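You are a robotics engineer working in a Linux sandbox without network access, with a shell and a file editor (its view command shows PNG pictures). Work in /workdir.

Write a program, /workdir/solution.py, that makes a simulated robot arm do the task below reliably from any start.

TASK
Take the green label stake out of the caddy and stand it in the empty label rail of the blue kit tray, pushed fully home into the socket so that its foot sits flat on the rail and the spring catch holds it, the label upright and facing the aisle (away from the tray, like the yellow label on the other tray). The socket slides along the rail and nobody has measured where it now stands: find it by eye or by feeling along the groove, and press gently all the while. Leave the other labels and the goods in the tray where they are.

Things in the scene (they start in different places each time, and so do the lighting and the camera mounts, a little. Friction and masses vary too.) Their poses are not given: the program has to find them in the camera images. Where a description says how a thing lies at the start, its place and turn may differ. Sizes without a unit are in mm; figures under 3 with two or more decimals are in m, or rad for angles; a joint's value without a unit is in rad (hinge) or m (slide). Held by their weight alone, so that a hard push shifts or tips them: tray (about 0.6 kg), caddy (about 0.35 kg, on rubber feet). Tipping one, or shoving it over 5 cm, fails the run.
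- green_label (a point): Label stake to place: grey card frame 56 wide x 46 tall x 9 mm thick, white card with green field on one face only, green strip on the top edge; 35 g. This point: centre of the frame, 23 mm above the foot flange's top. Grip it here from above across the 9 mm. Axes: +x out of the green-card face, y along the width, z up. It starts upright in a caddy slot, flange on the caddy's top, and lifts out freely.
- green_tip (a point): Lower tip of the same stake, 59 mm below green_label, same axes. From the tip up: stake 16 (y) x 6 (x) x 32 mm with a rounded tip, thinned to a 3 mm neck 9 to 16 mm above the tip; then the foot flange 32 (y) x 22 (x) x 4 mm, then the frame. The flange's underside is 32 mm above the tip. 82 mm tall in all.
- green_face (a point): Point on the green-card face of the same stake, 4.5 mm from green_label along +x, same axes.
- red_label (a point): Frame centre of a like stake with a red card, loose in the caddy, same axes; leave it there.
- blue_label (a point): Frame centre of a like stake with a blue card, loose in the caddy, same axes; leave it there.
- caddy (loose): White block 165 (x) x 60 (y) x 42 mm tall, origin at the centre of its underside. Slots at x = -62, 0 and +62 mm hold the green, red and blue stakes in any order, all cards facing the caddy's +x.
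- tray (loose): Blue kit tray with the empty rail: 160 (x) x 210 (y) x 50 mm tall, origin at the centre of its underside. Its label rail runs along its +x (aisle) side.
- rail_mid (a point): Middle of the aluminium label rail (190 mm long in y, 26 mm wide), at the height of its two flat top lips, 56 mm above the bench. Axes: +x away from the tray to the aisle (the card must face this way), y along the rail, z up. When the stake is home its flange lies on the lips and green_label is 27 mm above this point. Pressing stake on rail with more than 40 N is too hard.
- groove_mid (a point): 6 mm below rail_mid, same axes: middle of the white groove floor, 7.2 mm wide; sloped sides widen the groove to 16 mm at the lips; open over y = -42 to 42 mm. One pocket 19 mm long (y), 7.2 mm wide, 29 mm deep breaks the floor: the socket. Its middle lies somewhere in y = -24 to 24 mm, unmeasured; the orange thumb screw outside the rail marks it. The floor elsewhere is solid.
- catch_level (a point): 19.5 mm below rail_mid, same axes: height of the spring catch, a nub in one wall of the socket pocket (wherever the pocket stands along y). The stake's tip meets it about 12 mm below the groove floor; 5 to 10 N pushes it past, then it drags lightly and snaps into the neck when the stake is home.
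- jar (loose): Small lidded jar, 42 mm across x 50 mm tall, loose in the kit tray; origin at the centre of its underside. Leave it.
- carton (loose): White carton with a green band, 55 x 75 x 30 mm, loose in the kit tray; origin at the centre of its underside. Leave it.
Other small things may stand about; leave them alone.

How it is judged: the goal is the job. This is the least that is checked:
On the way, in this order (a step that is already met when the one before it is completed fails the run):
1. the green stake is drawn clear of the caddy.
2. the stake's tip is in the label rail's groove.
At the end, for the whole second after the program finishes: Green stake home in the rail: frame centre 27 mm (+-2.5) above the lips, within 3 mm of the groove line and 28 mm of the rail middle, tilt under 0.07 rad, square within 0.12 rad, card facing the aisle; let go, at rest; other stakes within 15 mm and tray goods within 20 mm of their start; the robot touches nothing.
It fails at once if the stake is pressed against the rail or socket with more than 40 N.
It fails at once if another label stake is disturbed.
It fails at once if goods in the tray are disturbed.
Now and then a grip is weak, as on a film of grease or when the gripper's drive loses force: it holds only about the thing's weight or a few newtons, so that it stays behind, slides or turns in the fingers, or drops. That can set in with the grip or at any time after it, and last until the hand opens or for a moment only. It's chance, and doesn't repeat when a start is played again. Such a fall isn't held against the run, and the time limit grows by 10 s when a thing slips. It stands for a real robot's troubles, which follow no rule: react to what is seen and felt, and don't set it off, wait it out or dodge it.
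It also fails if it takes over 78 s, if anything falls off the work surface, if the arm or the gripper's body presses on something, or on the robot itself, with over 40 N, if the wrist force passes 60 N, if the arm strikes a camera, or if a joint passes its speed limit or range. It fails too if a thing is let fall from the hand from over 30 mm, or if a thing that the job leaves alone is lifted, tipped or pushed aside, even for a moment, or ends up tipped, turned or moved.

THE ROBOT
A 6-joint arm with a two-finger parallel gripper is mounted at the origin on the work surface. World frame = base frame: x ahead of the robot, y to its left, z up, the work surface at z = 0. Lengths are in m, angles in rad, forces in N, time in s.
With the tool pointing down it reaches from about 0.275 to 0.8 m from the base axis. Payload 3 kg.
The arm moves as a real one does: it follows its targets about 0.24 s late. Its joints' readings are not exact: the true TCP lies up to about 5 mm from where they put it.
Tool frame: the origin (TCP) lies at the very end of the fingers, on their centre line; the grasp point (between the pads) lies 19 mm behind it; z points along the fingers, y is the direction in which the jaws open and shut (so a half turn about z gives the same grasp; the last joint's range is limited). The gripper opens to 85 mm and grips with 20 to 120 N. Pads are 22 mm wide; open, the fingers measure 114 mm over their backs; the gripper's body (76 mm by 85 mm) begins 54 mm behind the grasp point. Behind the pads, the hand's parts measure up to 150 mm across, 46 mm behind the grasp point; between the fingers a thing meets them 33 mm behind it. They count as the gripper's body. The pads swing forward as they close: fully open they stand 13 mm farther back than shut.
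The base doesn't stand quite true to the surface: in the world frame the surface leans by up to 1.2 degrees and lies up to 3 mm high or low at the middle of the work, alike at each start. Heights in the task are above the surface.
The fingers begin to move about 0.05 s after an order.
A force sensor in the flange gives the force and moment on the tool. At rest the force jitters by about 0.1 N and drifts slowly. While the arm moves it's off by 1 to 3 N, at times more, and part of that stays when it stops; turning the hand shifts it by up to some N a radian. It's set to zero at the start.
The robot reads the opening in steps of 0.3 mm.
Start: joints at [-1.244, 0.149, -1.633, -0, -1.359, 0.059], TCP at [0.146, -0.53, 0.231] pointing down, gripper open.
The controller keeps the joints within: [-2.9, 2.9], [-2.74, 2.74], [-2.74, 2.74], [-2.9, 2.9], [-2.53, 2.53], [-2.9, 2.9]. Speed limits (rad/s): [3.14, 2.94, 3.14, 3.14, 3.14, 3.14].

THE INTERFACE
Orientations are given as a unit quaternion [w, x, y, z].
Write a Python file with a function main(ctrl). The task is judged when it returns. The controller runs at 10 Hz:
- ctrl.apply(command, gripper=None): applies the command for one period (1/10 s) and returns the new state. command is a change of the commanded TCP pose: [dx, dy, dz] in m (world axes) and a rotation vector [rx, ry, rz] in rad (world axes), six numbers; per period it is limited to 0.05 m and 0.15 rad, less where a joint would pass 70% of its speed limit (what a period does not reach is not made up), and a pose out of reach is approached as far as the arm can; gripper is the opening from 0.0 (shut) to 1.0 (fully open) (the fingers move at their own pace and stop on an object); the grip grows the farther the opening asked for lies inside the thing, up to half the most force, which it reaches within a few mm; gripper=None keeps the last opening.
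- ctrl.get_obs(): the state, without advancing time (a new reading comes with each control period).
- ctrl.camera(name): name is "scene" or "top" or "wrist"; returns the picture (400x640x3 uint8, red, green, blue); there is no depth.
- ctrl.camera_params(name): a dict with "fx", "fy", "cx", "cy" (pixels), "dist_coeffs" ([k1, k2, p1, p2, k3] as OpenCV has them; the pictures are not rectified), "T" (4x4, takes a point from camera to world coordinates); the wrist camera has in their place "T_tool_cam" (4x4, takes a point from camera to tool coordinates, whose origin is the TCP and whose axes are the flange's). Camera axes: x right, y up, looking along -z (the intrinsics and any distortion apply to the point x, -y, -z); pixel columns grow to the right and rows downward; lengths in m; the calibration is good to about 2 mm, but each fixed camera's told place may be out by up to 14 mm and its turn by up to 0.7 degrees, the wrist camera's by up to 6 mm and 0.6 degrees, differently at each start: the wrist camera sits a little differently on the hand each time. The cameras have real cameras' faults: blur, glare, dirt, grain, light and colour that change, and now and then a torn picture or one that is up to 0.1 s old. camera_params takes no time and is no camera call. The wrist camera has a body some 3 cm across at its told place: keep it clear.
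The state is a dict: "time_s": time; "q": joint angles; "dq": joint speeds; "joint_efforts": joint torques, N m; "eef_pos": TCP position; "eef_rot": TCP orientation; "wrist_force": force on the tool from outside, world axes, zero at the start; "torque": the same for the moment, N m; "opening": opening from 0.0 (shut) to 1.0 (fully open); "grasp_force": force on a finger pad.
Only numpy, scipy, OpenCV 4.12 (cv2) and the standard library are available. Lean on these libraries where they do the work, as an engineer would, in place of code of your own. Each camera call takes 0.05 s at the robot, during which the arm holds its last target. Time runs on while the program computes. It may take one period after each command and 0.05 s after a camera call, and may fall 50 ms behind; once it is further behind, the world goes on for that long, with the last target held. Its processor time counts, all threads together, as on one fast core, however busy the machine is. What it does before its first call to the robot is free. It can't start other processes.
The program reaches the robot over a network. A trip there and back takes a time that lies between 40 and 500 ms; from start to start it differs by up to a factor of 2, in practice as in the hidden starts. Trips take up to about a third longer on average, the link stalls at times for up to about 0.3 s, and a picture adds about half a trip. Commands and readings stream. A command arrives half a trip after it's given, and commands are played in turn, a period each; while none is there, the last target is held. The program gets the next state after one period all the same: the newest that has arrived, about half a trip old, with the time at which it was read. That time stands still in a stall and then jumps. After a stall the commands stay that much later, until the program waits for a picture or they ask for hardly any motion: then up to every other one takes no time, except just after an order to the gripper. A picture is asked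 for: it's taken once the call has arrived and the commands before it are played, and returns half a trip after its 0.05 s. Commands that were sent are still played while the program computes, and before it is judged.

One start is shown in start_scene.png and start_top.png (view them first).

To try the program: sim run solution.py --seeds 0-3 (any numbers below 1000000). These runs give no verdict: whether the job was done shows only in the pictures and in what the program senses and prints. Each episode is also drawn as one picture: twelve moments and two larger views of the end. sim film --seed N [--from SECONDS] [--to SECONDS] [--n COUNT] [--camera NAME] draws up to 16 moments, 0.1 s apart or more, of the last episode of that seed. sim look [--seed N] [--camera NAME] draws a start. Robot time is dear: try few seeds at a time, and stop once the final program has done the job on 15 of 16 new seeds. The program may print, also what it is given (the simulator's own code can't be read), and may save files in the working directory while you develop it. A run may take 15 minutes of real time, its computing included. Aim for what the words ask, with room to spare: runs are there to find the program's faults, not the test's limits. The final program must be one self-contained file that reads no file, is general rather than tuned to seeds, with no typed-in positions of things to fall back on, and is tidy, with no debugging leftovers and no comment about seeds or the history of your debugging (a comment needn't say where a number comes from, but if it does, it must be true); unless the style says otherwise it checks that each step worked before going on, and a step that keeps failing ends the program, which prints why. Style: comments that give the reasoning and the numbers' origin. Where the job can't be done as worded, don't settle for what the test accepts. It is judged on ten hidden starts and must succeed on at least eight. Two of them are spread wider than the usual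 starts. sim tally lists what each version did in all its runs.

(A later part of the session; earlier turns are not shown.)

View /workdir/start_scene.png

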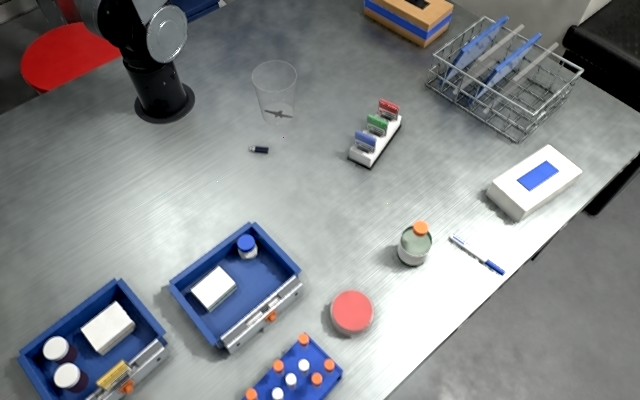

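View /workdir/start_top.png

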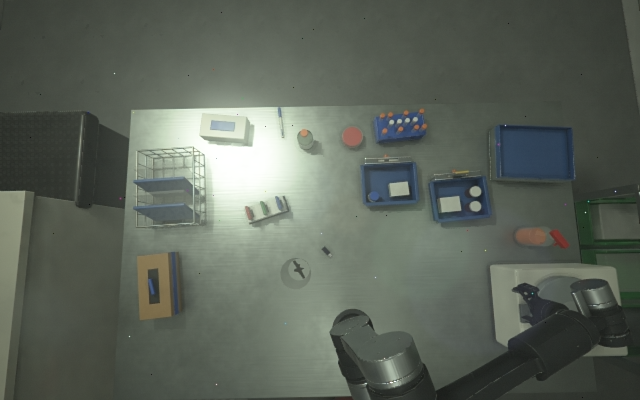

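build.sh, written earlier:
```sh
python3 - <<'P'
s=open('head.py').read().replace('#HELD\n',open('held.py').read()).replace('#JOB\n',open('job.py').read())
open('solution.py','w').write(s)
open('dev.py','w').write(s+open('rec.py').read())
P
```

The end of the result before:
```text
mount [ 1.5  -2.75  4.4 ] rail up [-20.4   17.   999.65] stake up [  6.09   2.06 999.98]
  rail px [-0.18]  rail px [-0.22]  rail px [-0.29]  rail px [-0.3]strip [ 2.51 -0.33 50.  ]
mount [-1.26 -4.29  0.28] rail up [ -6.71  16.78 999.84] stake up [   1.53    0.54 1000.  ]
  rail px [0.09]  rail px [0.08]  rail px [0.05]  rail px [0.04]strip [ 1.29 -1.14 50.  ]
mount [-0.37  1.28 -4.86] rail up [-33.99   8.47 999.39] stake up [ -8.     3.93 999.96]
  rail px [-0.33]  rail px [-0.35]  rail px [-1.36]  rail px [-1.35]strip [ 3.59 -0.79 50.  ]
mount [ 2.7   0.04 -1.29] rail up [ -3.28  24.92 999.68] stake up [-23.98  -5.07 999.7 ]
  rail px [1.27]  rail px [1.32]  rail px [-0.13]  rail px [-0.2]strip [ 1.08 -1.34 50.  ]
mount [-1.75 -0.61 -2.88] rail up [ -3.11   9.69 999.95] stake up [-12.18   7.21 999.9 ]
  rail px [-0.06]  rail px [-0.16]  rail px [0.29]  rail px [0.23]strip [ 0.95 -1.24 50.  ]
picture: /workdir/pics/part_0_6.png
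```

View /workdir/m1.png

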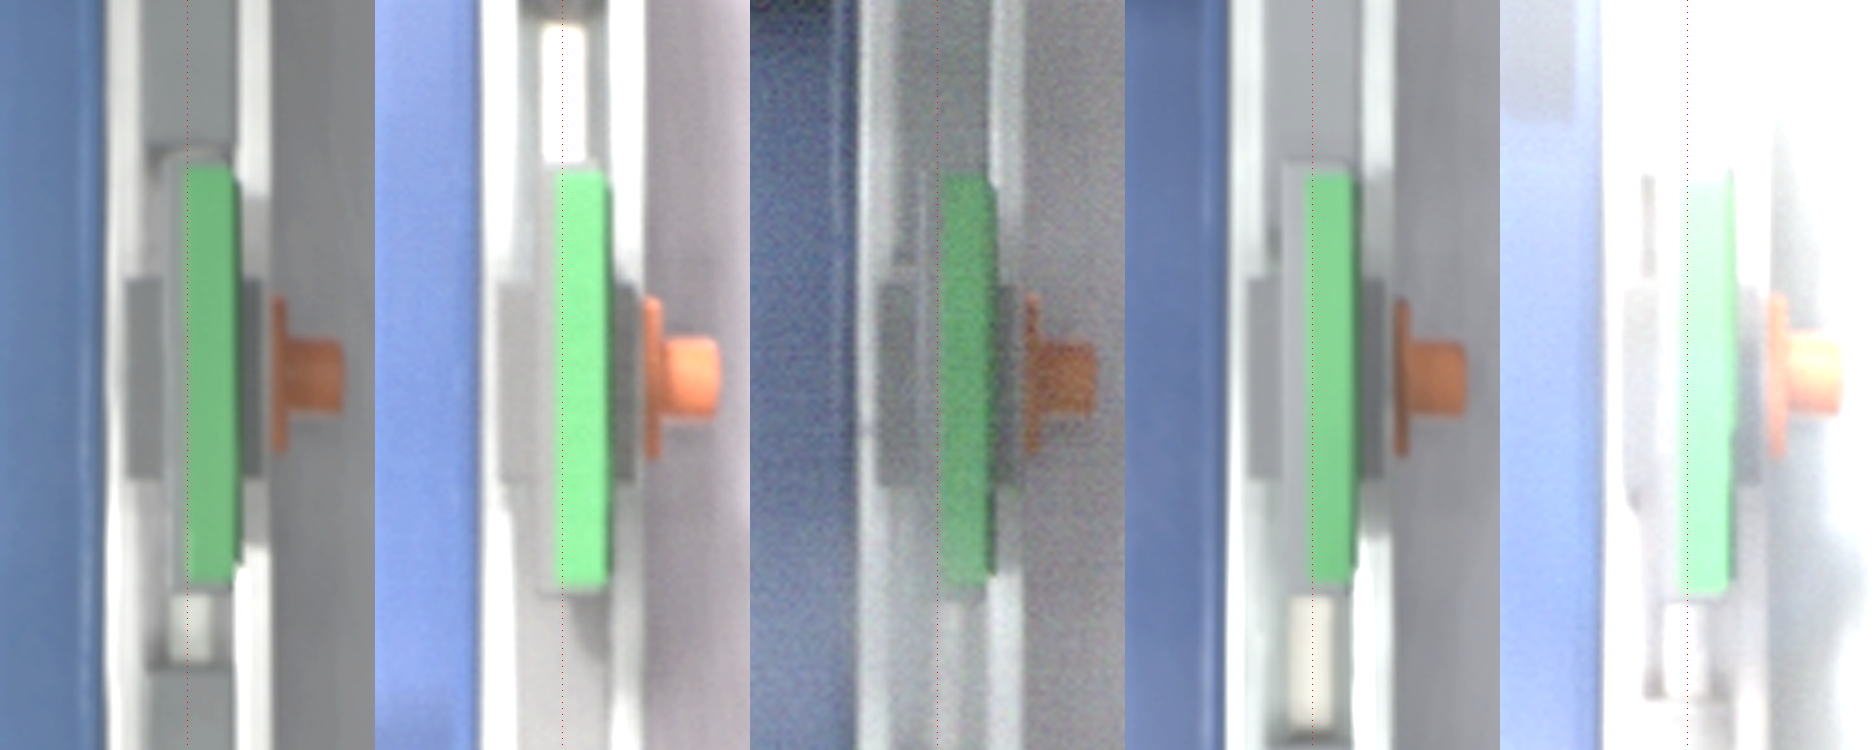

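```bash
cd /workdir; python3 - <<'E'
s=open('head.py').read()
s=s.replace('def see_stake(view, guess, flange=True):','def see_stake(view, guess):')
a=s.index("    # Seen from straight above, the dark flange"); b=s.index("    return fit_bars(view, T, bars)",a)
s=s[:a]+s[b:]
s=s.replace("""    body_doubt = [50 * MM, 50 * MM, 15 * MM, 0.015, 0.015, 0.5]     # the bench leans up to 0.02
""","""    # These views hardly show a body's lean, and the bench's (under 0.02) is within the socket's
    # play, so the bodies are held near upright.
    body_doubt = [50 * MM, 50 * MM, 15 * MM, 0.002, 0.005, 0.5]
""")
s=s.replace("""    return unpack(least_squares(errors, np.zeros(len(doubt)), ftol=1e-4, max_nfev=25).x)[:2]
""","""    fit = least_squares(errors, np.zeros(len(doubt)), ftol=1e-4, max_nfev=25)
    M, poses, play = unpack(fit.x)
    return M, poses, np.abs(play).max()
""")
s=s.replace("""    height. Every unknown is scaled by how far it may be off, which also serves as its prior.
""","""    height. Every unknown is scaled by how far it may be off, which also serves as its prior.
    Returns the mount, the poses and the distance by which the worst view disagrees.
""")
s=s.replace('''    def eye_over(self, body, yaw, distance, pitch=0.0):
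        """The tool pose that has the camera at a distance from the body, back along the tool's z."""
        eye = pointing_down(body[:3, 3], yaw) @ pose(rotvec=(0, pitch, 0)) @ shift(z=-distance)''','''    def eye_over(self, body, yaw, distance, pitch=0.0, ahead=0.0):
        """The tool pose with the camera back from the body along tool z, and ahead along tool x."""
        eye = pointing_down(body[:3, 3], yaw) @ pose(rotvec=(0, pitch, 0)) @ shift(x=ahead, z=-distance)''')
open('head.py','w').write(s)
E
cat > held.py <<'E'
def see_slide(view, stake):
    """How far the gripped stake hangs below the given pose, or None if it is not to be seen.

    The strip's end nearer the camera stays in sight beside the fingers, and moves more than a
    pixel for each mm that the stake slides.
    """
    near = np.sign(transform(inv(stake), view.camera[:3, 3])[1])
    slides = np.arange(-12, 42, 0.2) * MM
    x, y = (a.ravel() for a in np.meshgrid(STRIP_X + np.arange(-1.5, 1.6) * MM, np.array([0.4, 1.0, 1.6]) * MM))

    def green(y):
        points = np.stack(np.broadcast_arrays(x, near * y, -slides[:, None]), -1)
        return view.sample(transform(stake, points), "green").mean(1)

    step = ndimage.gaussian_filter1d(green(STRIP_LENGTH / 2 - y) - green(STRIP_LENGTH / 2 + y), 3)
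    return slides[step.argmax()] if step.max() > 0.04 else None

E
cat > job.py <<'E'
# ---------------------------------------------------------------- the job

class Job:
    def __init__(self, ctrl):
        self.arm = Arm(ctrl)
        self.rail = None
        self.stake = None           # where the stake stood when last seen free
        self.grasp = GRASP          # the tool in the stake frame, or that turned half round
        self.held = None            # the stake in the tool frame while it is gripped
        self.slide_zero = 0.0       # what see_slide reads on a fresh grip
        self.force_zero = np.zeros(3)

    @property
    def home(self):
        return self.rail @ shift(z=STAKE_LENGTH - HOME_DEPTH)

    # ------------------------------------------------------------ seeing

    def sight(self, see, guess, tool, **how):
        """Measure a body from a tool pose; (pose, marks, view) or None.

        A second picture gets past a torn one, a second place past glare or dirt on the lens.
        """
        for aside in (shift(), shift(x=-15 * MM, z=-10 * MM)):
            self.arm.go(tool @ aside, **how)
            how = {}
            for _ in range(2):
                view = self.arm.look()
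                if found := see(view, guess):
                    return (*found, view)
        return None

    def stake_views(self, stake):
        """Two tool poses 65 mm apart in the card's plane, where only the strip shows green."""
        yaw = yaw_of(stake @ self.grasp)
        return [self.arm.eye_over(stake, yaw, 0.18, ahead=ahead) for ahead in (30 * MM, -35 * MM)]

    def survey(self):
        """Find rail and stake, and calibrate the wrist camera on the same pictures."""
        arm = self.arm
        for _ in range(4):
            views = arm.look_fixed()
            rail, stakes = find_rail(views), find_stakes(views)
            if rail is not None and stakes:
                break
        else:
            raise Failure("the fixed cameras do not show the " + ("caddy" if stakes is None else "kit tray"))
        rough, others = stakes
        bodies, sights = {"rail": rail, "stake": rough}, []

        def measure(name, see, tool, **how):
            found = self.sight(see, bodies[name], tool, **how)
            if found is None:
                raise Failure(f"the wrist camera does not make out the {name}")
            bodies[name], marks, view = found
            sights.append((name, view.tool, marks))
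            return view

        # The camera is 143 mm behind the TCP, so these distances keep the fingers some 4 cm
        # above the thing looked at; the hop clears whatever stands between the two places.
        measure("rail", see_rail, arm.eye_over(rail, yaw_of(rail), 0.21), hop=0.03)
        yaw = yaw_of(bodies["rail"]) + np.pi / 2
        measure("rail", see_rail, arm.eye_over(bodies["rail"], yaw, 0.2))
        # A step sideways gives the rail's height; on the tray's side nothing tall can stand.
        measure("rail", see_rail, arm.eye_over(bodies["rail"] @ shift(x=-55 * MM), yaw, 0.19))

        # Of the two equal grasps, take the one with the last joint nearer to mid-range.
        bearing = np.arctan2(rough[1, 3], rough[0, 3])
        yaw = bearing + wrap(2 * (yaw_of(rough) + np.pi / 2 - bearing)) / 2
        view = measure("stake", see_stake, arm.eye_over(rough, yaw, 0.19, ahead=-35 * MM), hop=0.04)
        if not cards_face_x(view, bodies["stake"], rough, others):
            # The strip stays where it was seen; the stake turns half round about it.
            flip = shift(x=2 * STRIP_X) @ turn(np.pi)
            bodies["stake"] = bodies["stake"] @ flip
            sights[-1] = ("stake", view.tool, [m._replace(point=transform(flip, m.point)) for m in sights[-1][2]])
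        if np.cos(yaw_of(bodies["stake"] @ GRASP) - yaw) < 0:
            self.grasp = GRASP @ turn(np.pi)
        else:
            self.grasp = GRASP
        yaw = yaw_of(bodies["stake"] @ self.grasp)
        measure("stake", see_stake, arm.eye_over(bodies["stake"], yaw, 0.185, pitch=-0.4))
        measure("stake", see_stake, self.stake_views(bodies["stake"])[0])

        told = np.array(arm.lens["T_tool_cam"])
        mount, bodies, misfit = adjust(arm.lens, told, bodies, sights, [4 * MM] * 3 + [0.007] * 3)
        self.rail, self.stake = bodies["rail"], bodies["stake"]
        arm.say(f"socket at {self.rail[:3, 3].round(4)}, yaw {yaw_of(self.rail):.3f}; stake at "
                f"{self.stake[:3, 3].round(4)}, yaw {yaw_of(self.stake):.3f}; misfit {misfit / MM:.2f} mm")
        # Both stand on one bench, whose lean makes up to 12 mm between them.
        uneven = self.stake[2, 3] - TOP_IN_CADDY - (self.rail[2, 3] - LIP_HEIGHT)
        if misfit > 1 * MM or abs(uneven) > 15 * MM:
            raise Failure("the wrist camera's views disagree")
        arm.mount = mount

    def find_standing(self, guess):
        """The pose of the stake if it stands near the guess, else None."""
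        arm, sights = self.arm, []
        for tool in self.stake_views(guess):
            found = self.sight(see_stake, guess, tool)
            if found is None:
                return None
            sights.append(("stake", found[2].tool, found[1]))
        _, bodies, misfit = adjust(arm.lens, arm.mount, {"stake": guess}, sights, [1e-6] * 6)
        return bodies["stake"] if misfit < 1 * MM else None

    def read_slide(self):
        for _ in range(2):
            view = self.arm.look()
            slide = see_slide(view, view.tool @ inv(self.grasp))
            if slide is not None:
                return slide
        return None

    def check_hold(self):
        """Update the stake's seat in the fingers; returns how far it has slid down in them."""
        slide = self.read_slide()
        if self.lost():
            raise Slipped("the stake is gone from the fingers")
        if slide is not None and self.slide_zero is not None:
            # Under 1 mm is the reading's own scatter as the light changes.
            slide -= self.slide_zero
            self.arm.say(f"slide {slide / MM:.1f} {self.arm.obs['grasp_force']:.0f} N")
            self.held = inv(self.grasp) @ shift(z=-slide if abs(slide) > 1 * MM else 0)
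        return -(self.grasp @ self.held)[2, 3]

    # ------------------------------------------------------------ handling

    def tip_height(self, frame):
        return (inv(frame) @ self.arm.tool @ self.held @ TIP)[2, 3]

    def tool_for_tip(self, frame, tip):
        """The tool pose that holds the stake square to the frame, with its tip at a point of it."""
        return frame @ pose(tip) @ inv(TIP) @ inv(self.held)

    def lost(self):
        return self.arm.opening < 5 * MM

    def zero_force(self):
        """The sensor's zero shifts with every move, so take it anew at rest before each contact."""
        readings = []
        for _ in range(3):
            self.arm.step()
            readings.append(self.arm.obs["wrist_force"])
        self.force_zero = np.mean(readings, axis=0)

    def grip(self):
        """Grip the standing stake from above."""
        arm = self.arm
        arm.go(self.stake @ shift(z=52 * MM) @ self.grasp, gripper=AJAR)
        arm.go(self.stake @ self.grasp, speed=0.1)
        self.force_zero = arm.obs["wrist_force"].copy()
        for _ in range(3):
            arm.set_jaws(0.0)
            # On the 9 mm frame the jaws read 8.4 mm and 60 N (measured).
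            if 6 * MM < arm.opening < 11 * MM and arm.obs["grasp_force"] > 30:
                self.held = inv(self.grasp)
                self.slide_zero = self.read_slide()
                return
            arm.say(f"poor grip: {arm.opening / MM:.1f} mm, {arm.obs['grasp_force']:.0f} N")
            on_flange = arm.opening >= 11 * MM
            arm.set_jaws(AJAR)
            if on_flange:
                self.stake = self.stake @ shift(z=3 * MM)
                arm.go(self.stake @ self.grasp)
        raise Failure("the jaws do not get a firm grip on the stake")

    def let_go(self):
        arm = self.arm
        arm.set_jaws(AJAR)
        arm.move(arm.target @ shift(z=-55 * MM), speed=0.15)

    def press(self, frame, start, force, deepest):
        """Lower the tip from a point of the frame until it bears the force, then ease off.

        The arm yields about 1 mm per 10 N (measured) and its readings come some 0.4 s after the
        command. So the target never leads the measured pose by more than the force calls for:
        however late the readings are, the push stays well below the 40 N allowed.
        """
        arm, tip = self.arm, np.array(start, float)
        lead = (1.1 + force / 10) * MM          # about 1 mm of it goes into the joints' friction
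        heights, last_time = [], None
        for _ in range(250):
            if arm.obs["time_s"] != last_time:  # in a stall of the link, hold still
                last_time = arm.obs["time_s"]
                f = frame[:3, :3].T @ (arm.obs["wrist_force"] - self.force_zero)
                heights.append(self.tip_height(frame))
                patience = 5 if f[2] > 0.8 * force else 20
                stuck = len(heights) > patience and heights[-1 - patience] - heights[-1] < 0.25 * MM
                if stuck or heights[-1] < deepest or self.lost():
                    break
                tip[2] = max(tip[2] - np.clip(0.05 * (force - f[2]), -0.5, 0.6) * MM, heights[-1] - lead)
                # Give way to side forces beyond the sensor's error: the slopes centre the tip.
                tip[:2] += 0.04 * MM * (f[:2] - np.clip(f[:2], -2, 2))
                tip[:2] = start[:2] + np.clip(tip[:2] - start[:2], -4 * MM, 4 * MM)
            arm.step(self.tool_for_tip(frame, tip))
        arm.say(f"pressed to {heights[-1] / MM:.1f} mm with {f[2]:.1f} N")
        tip[2] = heights[-1] - 0.5 * MM
        arm.step(self.tool_for_tip(frame, tip))
        return tip

    def draw(self):
        """Lift the gripped stake out of its slot; if it slides on the way, set it down again."""
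        arm = self.arm
        slot = self.stake @ shift(z=HOME_DEPTH - STAKE_LENGTH)
        arm.move(self.tool_for_tip(slot, (0, 0, 6 * MM)), speed=0.1, stop=self.lost)
        for _ in range(3):                      # the arm is that far behind its target
            arm.step()
        if self.check_hold() > 4 * MM or arm.obs["grasp_force"] < 15:
            self.press(slot, np.array([0, 0, self.tip_height(slot)]), 8, -HOME_DEPTH + 2 * MM)
            raise Slipped("the grip did not hold as the stake was drawn")

    def carry(self):
        """Bring the tip to just above the socket."""
        arm = self.arm
        # The tip passes 25 mm above the other stakes, which leaves room for a slide on the way.
        high = self.tool_for_tip(self.stake, (0, 0, 25 * MM))
        over = self.tool_for_tip(self.rail, (0, 0, 55 * MM))
        if arm.move(high, speed=0.2, stop=self.lost):
            arm.move(over, stop=self.lost)
        self.check_hold()
        arm.move(self.tool_for_tip(self.rail, (0, 0, 4 * MM)), speed=0.12, stop=self.lost)
        arm.settle()
        self.check_hold()

    def find_socket(self):
        """Press the tip down where the socket was seen, or beside that, until it enters."""
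        # The rounded tip drops in from 2 mm or more off the socket's middle, hence the 4 mm steps.
        for y in np.array([0, 4, -4, 8, -8, 12, -12]) * MM:
            start = np.array([0, y, 2 * MM])
            if y:
                self.arm.move(self.tool_for_tip(self.rail, (*tip[:2], 2 * MM)))
                self.arm.go(self.tool_for_tip(self.rail, start))
            self.zero_force()
            tip = self.press(self.rail, start, 14, self.lowest_tip())
            self.check_hold()
            if self.tip_height(self.rail) < -2 * FLOOR_DEPTH:
                return tip
        raise Failure("the tip does not find the socket")

    def lowest_tip(self):
        """The tip's reckoned height with the fingers' ends 1 mm above the lips.

        A stake that slides up in a weak grip has its flange under those ends 3 mm before that.
        """
        return 1 * MM - (self.held @ TIP)[2, 3]

    def seat(self, tip):
        """With the tip in the socket, press harder if the catch still holds it up."""
        height = self.tip_height(self.rail)
        if height > -HOME_DEPTH + 5 * MM:
            self.press(self.rail, np.array([*tip[:2], height - 1 * MM]), 21, self.lowest_tip())

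    def run(self):
        arm = self.arm
        try:
            self.survey()
        except Failure as failure:
            arm.say(f"{failure}; looking again")
            arm.go(shift(z=0.1) @ arm.eye_over(arm.target, yaw_of(arm.target), 0.15))
            self.survey()

        for _ in range(5):
            in_socket = np.linalg.norm((inv(self.rail) @ self.stake)[:2, 3]) < 30 * MM
            place = self.home if in_socket else self.stake
            try:
                self.grip()
                if in_socket:
                    self.seat((inv(self.rail) @ self.stake)[:3, 3])
                else:
                    self.draw()
                    self.carry()
                    place = self.home
                    self.seat(self.find_socket())
            except Slipped as slip:
                arm.say(str(slip))
            self.let_go()
            self.stake = self.find_standing(place)
            if self.stake is None:
                arm.move(shift(z=0.1) @ arm.target); arm.settle(); arm.look(); arm.look_fixed()
                raise Failure("lost")
            off = (inv(self.home) @ self.stake)[:3, 3]
            if np.linalg.norm(off[:2]) < 30 * MM:
                arm.say(f"stake stands {(off / MM).round(1)} mm from home")
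                if off[2] < 3 * MM:
                    arm.say("done")
                    return
        raise Failure("the stake is not home after five grips")


def main(ctrl):
    job = Job(ctrl)
    try:
        job.run()
    except Failure as failure:
        job.arm.say(f"stopped: {failure}")
E
python3 - <<'E'
s=open('/workdir/head.py').read()
s=s.replace('''says why."""
''','''says why."""


class Slipped(Exception):
    """The grip has failed; the stake has to be found and gripped again."""
''',1)
open('/workdir/head.py','w').write(s)
E
sh build.sh; cat > t5.py <<'E'
from t4 import *
for f in ['22703033','22702946','22703220','22702980','22706636','22706512']:
    D=pickle.load(open(f'd/r_{f}.pkl','rb')); S=D['shots']; P=D['params']; L=P['wrist']
    D,L,M,B=replay(f)
    print([ (lambda r: r and round(r*1e3,1))(see_slide(View(s[1],L,s[2]@M),s[2]@inv(GRASP))) for s in S if s[3]['opening']<.2])
E
sed -i 's/M,B=adjust/M,B,_=adjust/' t4.py; python3 t5.py; sim run dev.py --seeds 10-15
```

```text
[np.float64(1.6), np.float64(1.4), np.float64(1.8), np.float64(1.8), np.float64(1.6)]
[np.float64(1.8), np.float64(2.0), np.float64(2.2), np.float64(2.2), np.float64(2.2)]
[np.float64(1.2), np.float64(1.2), np.float64(1.6), np.float64(1.6), np.float64(2.0)]
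[np.float64(1.8), np.float64(1.8), np.float64(2.0), np.float64(2.0), np.float64(2.0)]
[np.float64(-0.2), np.float64(2.2), np.float64(2.4), np.float64(2.6), np.float64(2.2)]
[np.float64(-1.2), np.float64(-1.2), np.float64(-0.8), np.float64(-0.8), np.float64(-0.8)]
seed 10: ran (40.3 s, 0.42 s of it while the program computed)
  peaks (forces smoothed over 0.04 s; joint_speed as a share of its limit): {'wrist_N': 17.01, 'joint_speed': 0.56}
  printed:
     15.4 s  socket at [ 0.6015 -0.1479  0.0584], yaw -0.217; stake at [0.4528 0.2392 0.0927], yaw -2.111; misfit 0.23 mm
     19.9 s  slide 0.0 59 N
     22.9 s  slide 0.0 59 N
     24.4 s  slide 0.0 59 N
     34.7 s  pressed to -29.5 mm with 16.8 N
     35.1 s  slide 0.0 62 N
     38.9 s  stake stands [ 1.   0.3 -0.1] mm from home
     38.9 s  done
    d/r_22735236.pkl
seed 11: ran (36.49 s, 0.26 s of it while the program computed)
  peaks (forces smoothed over 0.04 s; joint_speed as a share of its limit): {'wrist_N': 14.71, 'joint_speed': 0.48}
  printed:
     13.9 s  socket at [ 0.6672 -0.1767  0.0609], yaw -0.291; stake at [0.4424 0.064  0.0953], yaw -1.476; misfit 0.18 mm
     18.2 s  slide 0.2 59 N
     20.5 s  slide 0.4 59 N
     21.8 s  slide 0.6 59 N
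     31.5 s  pressed to -31.2 mm with 14.3 N
     31.8 s  slide 0.4 61 N
     35.1 s  stake stands [ 0.7  0.  -0.3] mm from home
     35.1 s  done
    d/r_22734552.pkl
seed 12: ran (36.62 s, 0.27 s of it while the program computed)
  peaks (forces smoothed over 0.04 s; joint_speed as a share of its limit): {'wrist_N': 19.46, 'joint_speed': 0.59}
  printed:
     14.1 s  socket at [ 0.5227 -0.1656  0.0612], yaw -0.200; stake at [0.5101 0.1815 0.0948], yaw -1.500; misfit 0.20 mm
     18.3 s  slide 0.2 59 N
     20.6 s  slide 0.4 59 N
     22.0 s  slide 0.4 59 N
     31.2 s  pressed to -30.2 mm with 18.7 N
     31.6 s  slide 0.6 62 N
     35.2 s  stake stands [ 0.9 -0.2 -0.5] mm from home
     35.2 s  done
    d/r_22734805.pkl
seed 13: ran (38.04 s, 0.33 s of it while the program computed)
  peaks (forces smoothed over 0.04 s; joint_speed as a share of its limit): {'wrist_N': 15.47, 'joint_speed': 0.54}
  printed:
     15.1 s  socket at [ 0.6754 -0.1128  0.0592], yaw -0.153; stake at [0.5288 0.2284 0.0933], yaw -2.028; misfit 0.30 mm
     19.3 s  slide 0.0 59 N
     22.4 s  slide 0.2 59 N
     23.9 s  slide 0.2 59 N
     32.8 s  pressed to -30.1 mm with 14.8 N
     33.2 s  slide 0.4 61 N
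     36.6 s  stake stands [ 1. -0.  0.] mm from home
     36.6 s  done
    d/r_22735132.pkl
seed 14: ran (32.57 s, 0.57 s of it while the program computed)
  peaks (forces smoothed over 0.04 s; joint_speed as a share of its limit): {'wrist_N': 1.26, 'joint_speed': 0.5}
  printed:
     14.8 s  socket at [ 0.695  -0.0612  0.0676], yaw 0.213; stake at [0.4839 0.3546 0.082 ], yaw -1.902; misfit 0.29 mm
     14.8 s  the wrist camera's views disagree; looking again
     31.1 s  socket at [ 0.6949 -0.0613  0.0648], yaw 0.213; stake at [0.4846 0.3546 0.0858], yaw -1.902; misfit 0.24 mm
     31.1 s  stopped: the wrist camera's views disagree
    d/r_22740218.pkl
seed 15: ran (38.71 s, 0.25 s of it while the program computed)
  peaks (forces smoothed over 0.04 s; joint_speed as a share of its limit): {'wrist_N': 15.49, 'joint_speed': 0.54}
  printed:
     15.6 s  socket at [ 0.6352 -0.1383  0.0618], yaw -0.279; stake at [0.4476 0.142  0.0939], yaw -1.945; misfit 0.25 mm
     19.8 s  slide 0.0 58 N
     22.4 s  slide 0.0 59 N
     23.8 s  slide 0.2 59 N
     33.3 s  pressed to -32.8 mm with 16.0 N
     33.6 s  slide 0.0 61 N
     37.4 s  stake stands [ 0.9  0.3 -1.6] mm from home
     37.4 s  done
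    d/r_22741182.pkl
seed 10 drawn, picture: /workdir/pics/film_17_10.png
seed 11 drawn, picture: /workdir/pics/film_17_11.png
seed 12 drawn, picture: /workdir/pics/film_17_12.png
seed 13 drawn, picture: /workdir/pics/film_17_13.png
seed 14 drawn, picture: /workdir/pics/film_17_14.png
seed 15 drawn, picture: /workdir/pics/film_17_15.png
6 run
```

```bash
cd /workdir; cat > t6.py <<'E'
from t4 import *
f=sys.argv[1]
D=pickle.load(open(f'd/r_{f}.pkl','rb')); S=D['shots']; P=D['params']; L=P['wrist']; M=L['T_tool_cam']
views=[View(s[1],P[s[0]],P[s[0]]['T']) for s in S[:2]]
B={'rail':find_rail(views),'stake':find_stakes(views)[0]}
if np.sin(yaw_of(B['stake']))>0: B['stake']=B['stake']@turn(np.pi)
sights=[];ims=[]
for i,s in enumerate(S[2:8],2):
    n='rail' if i<5 else 'stake'
    r=(see_rail if n=='rail' else see_stake)(View(s[1],L,s[2]@M),B[n]); im=cv2.resize(s[1],None,fx=2,fy=2,interpolation=cv2.INTER_CUBIC); ims.append(im[:600,320:960])
    if r is None: print('none');continue
    B[n]=r[0]; sights.append((n,s[2],r[1])); print(n,r[0][:3,3]*1e3,s[2][:3,3]*1e3,s[3]['dq'])
    for m in r[1]: cv2.circle(im,tuple((m.pixel*2+.5).round().astype(int)),2,(255,0,255),-1)
M2,B,mis=adjust(L,M,B,sights,[4*MM]*3+[.007]*3)
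print((inv(M)@M2)[:3,3]*1e3,rotvec_of(inv(M)@M2)*1e3,B['rail'][:3,3]*1e3,B['stake'][:3,3]*1e3)
for n,t,m in sights: print(mark_errors(L,t@M2,B[n],m))
cv2.imwrite('m1.png',np.vstack([np.hstack(ims[:3]),np.hstack(ims[3:])])[...,::-1])
E
python3 t6.py 22740218
```

View /workdir/m1.png

```text
rail [693.94 -62.72  56.  ] [613.31 -49.5  123.94] [ 0.    0.01  0.   -0.    0.   -0.  ]
rail [696.29 -62.69  56.  ] [ 687.91 -133.15  113.89] [-0.  0.  0.  0. -0. -0.]
rail [697.94 -62.11  56.  ] [ 636.46 -144.48  103.79] [-0.   -0.   -0.01  0.    0.   -0.  ]
stake [478.48 356.16  92.  ] [376.52 414.46 139.75] [ 0.    0.    0.   -0.02  0.    0.  ]
stake [485.12 353.03  92.  ] [442.   390.84 157.75] [-0.01  0.    0.01  0.01 -0.01 -0.  ]
stake [484.69 353.7   92.  ] [457.01 384.89 129.79] [ 0.   -0.   -0.01 -0.    0.   -0.  ]
[-0.61 -0.44  5.69] [2.91 1.17 0.22] [695.04 -61.16  67.63] [483.85 354.56  82.05]
[ 0.09  0.1   0.1  -0.03 -0.03  0.03 -0.25 -0.35  0.2   0.1   0.02  0.17 -0.16]
[ 0.14  0.14  0.14  0.05 -0.03  0.11 -0.03 -0.11  0.08 -0.09 -0.14  0.01 -0.28]
[-0.17 -0.13 -0.09 -0.04 -0.14  0.12  0.05 -0.04  0.3   0.27 -0.47  0.18  0.06]
[ 0.07  0.26  0.18  0.23  0.37  0.45 -0.87]
[-0.5  -0.56 -0.41 -0.74 -0.65 -0.04 -0.1 ]
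[0.31 0.48 0.27 0.29 0.35 0.1  0.12]
```

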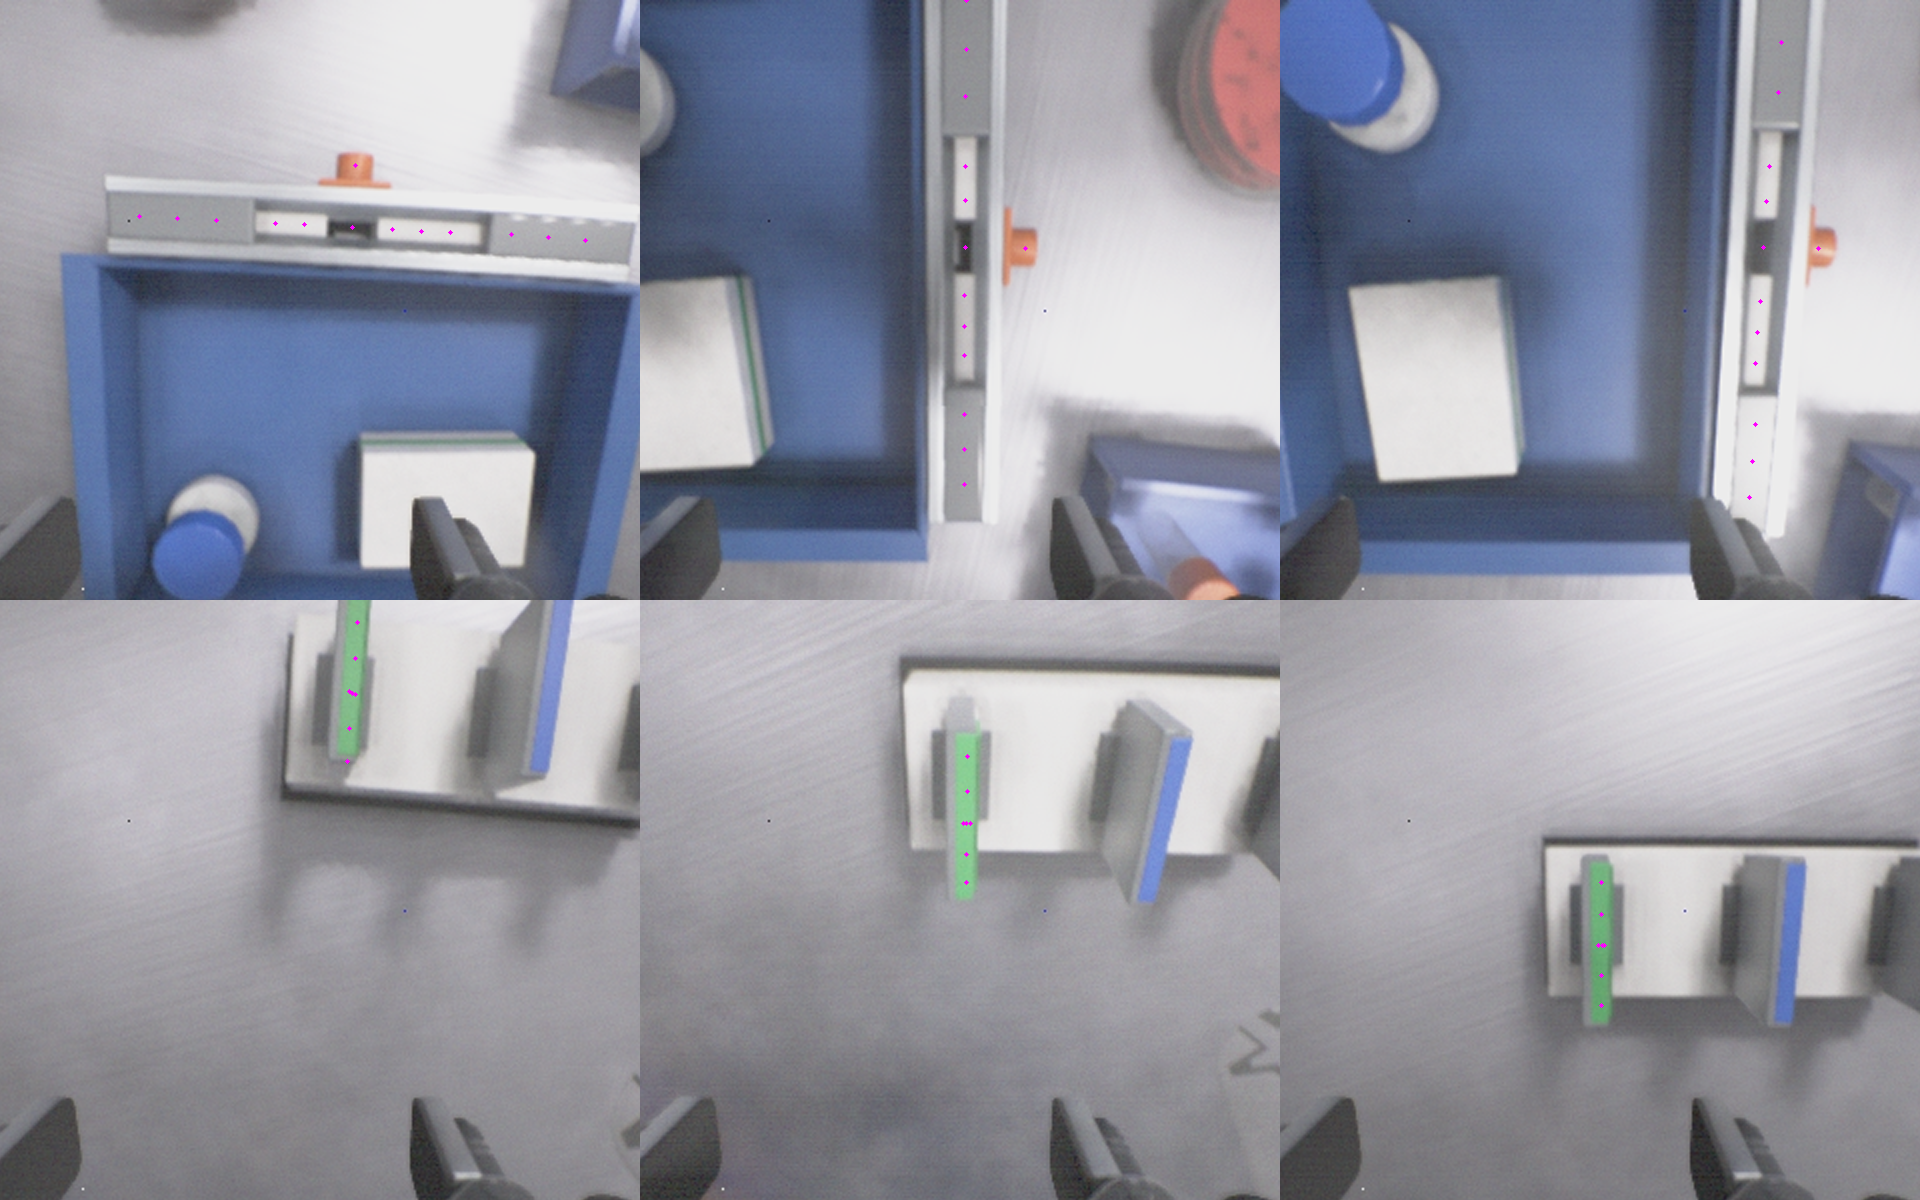

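```bash
cd /workdir; python3 - <<'E'
import pickle,glob
from solution import *
D=pickle.load(open(sorted(glob.glob('d/e1*'))[0],'rb')); L=D['wrist'][1]; S=D['shots']
f=lambda P:np.r_[project(L,S[0][2]@L['T_tool_cam'],P)-[535,252],project(L,S[1][2]@L['T_tool_cam'],P)-[628,314]]
r=least_squares(f,[.75,-.1,.1]); print(r.x,r.fun)
D=pickle.load(open('d/r_22735236.pkl','rb'))
z=0
for d,g,o in D['log'][205:330:2]: print('%.2f %.2f %.1f'%(o['time_s'],d[2]*1e3,o['eef_pos'][2]*1e3),o['wrist_force'].round(1))
s=open('head.py').read()
s=s.replace('''    profile = view.sample(transform(T, points), bar.channel).mean(1)
''','''    if not view.shows(transform(T, points[[0, -1], 3])):
        return None
    profile = view.sample(transform(T, points), bar.channel).mean(1)
''')
s=s.replace('''    def sample(self''','''    def shows(self, points):
        uv = self.pixels(points)
        return bool(np.all((uv > 1) & (uv < np.array(self.image.shape[1::-1]) - 2)))

    def sample(self''')
open('head.py','w').write(s)
s=open('job.py').read()
s=s.replace("65 mm apart","60 mm apart").replace("(30 * MM, -35 * MM)","(55 * MM, -5 * MM)").replace("0.19, ahead=-35 * MM)","0.19)")
s=s.replace("""            found = self.sight(see_stake, guess, tool)
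""","""            found = self.sight(see_stake, guess, tool, gripper=1.0)     # ajar, a finger hides it
""")
open('job.py','w').write(s)
E
```

```text
[ 0.80410908 -0.16200788  0.08785177] [-0.85672267  1.38261614  0.61234979 -0.95152647]
23.73 0.00 119.5 [ 2.7 -1.  -1.1]
23.92 0.00 107.2 [ 3.  -1.3 -0.3]
24.12 0.00 104.1 [ 2.6 -1.6  0.4]
24.58 0.00 103.1 [ 2.7 -1.7 -0. ]
24.78 -1.86 103.1 [ 2.6 -1.7  0. ]
24.98 -0.01 102.8 [ 2.8 -1.6  0.3]
25.18 -0.60 101.4 [ 2.6 -1.6 -0.5]
25.38 -0.35 101.0 [ 2.6 -1.6 -0.2]
25.58 -0.38 100.0 [ 3.  -1.5 -0.4]
25.78 -0.51 99.2 [ 2.7 -1.9 -0.3]
25.98 -0.28 98.4 [ 2.5 -1.3 -0.2]
26.18 -0.45 97.5 [ 3.  -1.5 -0.1]
26.27 -0.31 97.2 [ 2.8 -1.7 -0.3]
26.57 -0.60 95.9 [ 3.1 -1.7 -0.3]
26.78 -0.37 95.4 [ 2.9 -1.5 -0.4]
26.98 -0.22 94.7 [ 2.3 -1.6 -0.3]
27.18 -0.52 93.8 [ 2.8 -1.4  0. ]
27.38 -0.36 93.2 [ 2.4 -1.7 -0.2]
27.57 -0.38 92.5 [ 2.7 -1.4 -0.2]
27.77 -0.44 91.6 [ 3.  -1.5 -0.2]
27.98 -0.29 91.1 [ 2.9 -1.3 -0. ]
28.16 -0.41 90.3 [ 2.7 -1.4  0.4]
28.38 -0.48 89.5 [ 2.9 -1.2 -0.1]
28.58 -0.30 88.9 [ 3.  -1.   0.4]
28.78 -0.37 88.1 [ 2.6 -1.1 -0.1]
28.98 -0.37 87.4 [ 2.6 -1.4 -0.1]
29.15 -0.28 86.8 [ 2.5 -1.5 -0.1]
29.38 -0.53 86.0 [ 2.4 -1.7 -0.2]
29.58 -0.36 85.3 [ 2.4 -1.7 -0.1]
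29.78 -0.34 84.5 [ 2.1 -1.9 -0. ]
29.97 -0.32 83.9 [ 2.4 -1.6  0.1]
30.18 -0.41 83.1 [ 2.7 -1.8 -0.2]
30.36 -0.33 82.5 [ 2.9 -1.9  0.1]
30.57 -0.32 81.8 [ 3.  -1.8  1.3]
30.77 -0.17 81.4 [ 2.1 -1.6  3.7]
30.98 -0.45 80.5 [ 2.1 -1.3  3.9]
31.18 -0.41 79.8 [ 3.  -1.2  3.2]
31.37 -0.25 79.2 [ 3.5 -1.   2.5]
31.58 -0.45 78.3 [ 3.3 -1.6  1.5]
31.77 -0.29 77.8 [ 3.9 -1.4  1.5]
31.98 -0.33 77.0 [ 4.7 -1.8  1.5]
32.17 -0.43 76.3 [ 4.4 -1.7  1.5]
32.38 -0.30 75.6 [ 3.9 -2.   1.2]
32.58 -0.35 74.8 [ 3.7 -2.1  1.4]
32.68 -0.30 74.5 [ 3.6 -1.9  1.8]
32.98 -0.60 73.3 [ 3.2 -2.1  2.1]
33.18 -0.43 72.6 [ 3.2 -2.3  0.7]
33.38 -0.27 71.8 [ 2.6 -1.7 -0.2]
33.58 -0.55 70.8 [ 2.8 -1.8 -0.7]
33.77 -0.21 70.4 [ 2.4 -1.6  0. ]
33.98 -0.47 69.4 [ 2.  -1.8  0.6]
34.18 -0.10 69.2 [ 0.4 -1.2  7.1]
34.37 -0.07 69.1 [ 0.  -0.8 12.8]
34.58 0.07 69.0 [-0.8 -0.8 16.2]
34.78 1.70 69.0 [-0.7 -1.1 17.3]
35.29 0.00 68.8 [ 5.  -2.2  0.5]
35.49 0.00 68.5 [ 2.4 -2.   0.5]
35.67 0.00 68.5 [ 2.7 -1.8  0.5]
35.89 10.19 68.5 [ 2.5 -1.8  0.7]
36.09 13.24 68.6 [ 3.  -1.7  0.2]
36.29 4.07 84.9 [ 1.7 -1.3 -0.3]
36.49 7.62 111.7 [ 2.5 -1.  -0.6]
36.69 3.46 126.1 [ 3.4 -1.3 -0.5]
```

```bash
cd /workdir; sh build.sh; sim run dev.py --seeds 14; sim run dev.py --seeds 16-22
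```

```text
seed 14: ran (36.88 s, 0.24 s of it while the program computed)
  peaks (forces smoothed over 0.04 s; joint_speed as a share of its limit): {'wrist_N': 13.89, 'joint_speed': 0.54}
  printed:
     14.6 s  socket at [ 0.6953 -0.0613  0.0595], yaw 0.212; stake at [0.487  0.3537 0.0922], yaw -1.904; misfit 0.39 mm
     18.9 s  slide -0.2 59 N
     22.1 s  slide -0.2 59 N
     23.4 s  slide 0.0 59 N
     31.9 s  pressed to -30.7 mm with 14.2 N
     32.2 s  slide -0.2 61 N
     35.5 s  stake stands [ 1.  -0.1 -1.5] mm from home
     35.5 s  done
    d/r_22753601.pkl
seed 14 drawn, picture: /workdir/pics/film_18_14.png
1 run
seed 16: ran (35.66 s, 0.24 s of it while the program computed)
  peaks (forces smoothed over 0.04 s; joint_speed as a share of its limit): {'wrist_N': 15.03, 'joint_speed': 0.43}
  printed:
     15.5 s  socket at [ 0.6938 -0.0259  0.0605], yaw -0.097; stake at [0.4541 0.3499 0.0935], yaw -0.925; misfit 0.06 mm
     19.8 s  slide -2.2 64 N
     22.6 s  slide -1.8 64 N
     24.1 s  slide -1.8 64 N
     27.7 s  pressed to -4.9 mm with 11.5 N
     28.0 s  slide -1.8 66 N
     34.2 s  stopped: the arm does not reach [ 0.694 -0.022  0.101]
    d/r_22759788.pkl
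seed 17: ran (36.15 s, 0.31 s of it while the program computed)
  peaks (forces smoothed over 0.04 s; joint_speed as a share of its limit): {'wrist_N': 16.46, 'joint_speed': 0.55}
  printed:
     14.1 s  socket at [ 0.6151 -0.1555  0.0616], yaw -0.082; stake at [0.5365 0.2195 0.0946], yaw -1.512; misfit 0.40 mm
     18.4 s  slide 0.2 59 N
     20.9 s  slide 0.4 59 N
     22.2 s  slide 0.4 59 N
     31.0 s  pressed to -30.7 mm with 16.3 N
     31.3 s  slide 0.4 61 N
     34.8 s  stake stands [ 0.9 -0.4 -0.6] mm from home
     34.8 s  done
    d/r_22759935.pkl
seed 18: ran (37.67 s, 0.27 s of it while the program computed)
  peaks (forces smoothed over 0.04 s; joint_speed as a share of its limit): {'wrist_N': 21.99, 'joint_speed': 0.43}
  printed:
     14.8 s  socket at [ 0.4927 -0.1733  0.0614], yaw -0.248; stake at [0.4813 0.3141 0.094 ], yaw -1.058; misfit 0.11 mm
     19.1 s  slide 0.0 59 N
     22.0 s  slide 0.2 59 N
     23.4 s  slide 0.2 59 N
     32.4 s  pressed to -29.6 mm with 22.2 N
     32.8 s  slide 0.2 62 N
     36.3 s  stake stands [ 0.7 -0.6  0.3] mm from home
     36.3 s  done
    d/r_22760234.pkl
seed 19: ran (37.78 s, 0.25 s of it while the program computed)
  peaks (forces smoothed over 0.04 s; joint_speed as a share of its limit): {'wrist_N': 14.99, 'joint_speed': 0.47}
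  printed:
     15.3 s  socket at [ 0.6622 -0.1143  0.061 ], yaw -0.275; stake at [0.5341 0.2513 0.0945], yaw -1.400; misfit 0.35 mm
     19.7 s  slide 0.0 59 N
     22.2 s  slide 0.2 59 N
     23.7 s  slide 0.0 59 N
     32.6 s  pressed to -30.5 mm with 14.8 N
     32.9 s  slide 0.2 61 N
     36.4 s  stake stands [ 0.6 -0.4 -0.4] mm from home
     36.4 s  done
    d/r_22760513.pkl
seed 20: ran (39.62 s, 0.26 s of it while the program computed)
  peaks (forces smoothed over 0.04 s; joint_speed as a share of its limit): {'wrist_N': 16.56, 'joint_speed': 0.45}
  printed:
     14.8 s  socket at [ 0.5788 -0.1995  0.0638], yaw 0.011; stake at [0.4786 0.2517 0.0945], yaw -1.096; misfit 0.07 mm
     19.0 s  slide 2.2 63 N
     21.9 s  slide 2.0 64 N
     23.3 s  slide 2.2 64 N
     34.0 s  pressed to -32.0 mm with 15.9 N
     34.5 s  slide 2.2 66 N
     38.2 s  stake stands [ 0.8  1.3 -2.2] mm from home
     38.2 s  done
    d/r_22766052.pkl
seed 21: ran (37.08 s, 0.2 s of it while the program computed)
  peaks (forces smoothed over 0.04 s; joint_speed as a share of its limit): {'wrist_N': 15.04, 'joint_speed': 0.59}
  printed:
     14.8 s  socket at [ 0.6482 -0.1797  0.0617], yaw -0.250; stake at [0.4509 0.2567 0.0932], yaw -2.134; misfit 0.31 mm
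     18.9 s  slide 0.0 59 N
     21.8 s  slide 0.0 59 N
     23.2 s  slide 0.2 59 N
     32.1 s  pressed to -31.7 mm with 14.7 N
     32.4 s  slide 0.4 61 N
     35.7 s  stake stands [ 1.2 -0.3 -1.6] mm from home
     35.7 s  done
    d/r_22765814.pkl
seed 22: ran (37.91 s, 0.29 s of it while the program computed)
  peaks (forces smoothed over 0.04 s; joint_speed as a share of its limit): {'wrist_N': 14.34, 'joint_speed': 0.55}
  printed:
     14.9 s  socket at [ 0.6848 -0.1079  0.0596], yaw 0.087; stake at [0.4484 0.1983 0.0939], yaw -1.962; misfit 0.25 mm
     19.2 s  slide 0.0 59 N
     22.4 s  slide 0.2 59 N
     23.8 s  slide 0.2 59 N
     32.8 s  pressed to -30.5 mm with 13.8 N
     33.1 s  slide 0.2 61 N
     36.5 s  stake stands [ 1.6 -0.1 -0.5] mm from home
     36.5 s  done
    d/r_22766251.pkl
seed 16 drawn, picture: /workdir/pics/film_25_16.png
seed 17 drawn, picture: /workdir/pics/film_25_17.png
seed 18 drawn, picture: /workdir/pics/film_25_18.png
seed 19 drawn, picture: /workdir/pics/film_25_19.png
seed 20 drawn, picture: /workdir/pics/film_25_20.png
seed 21 drawn, picture: /workdir/pics/film_25_21.png
seed 22 drawn, picture: /workdir/pics/film_25_22.png
7 run
```

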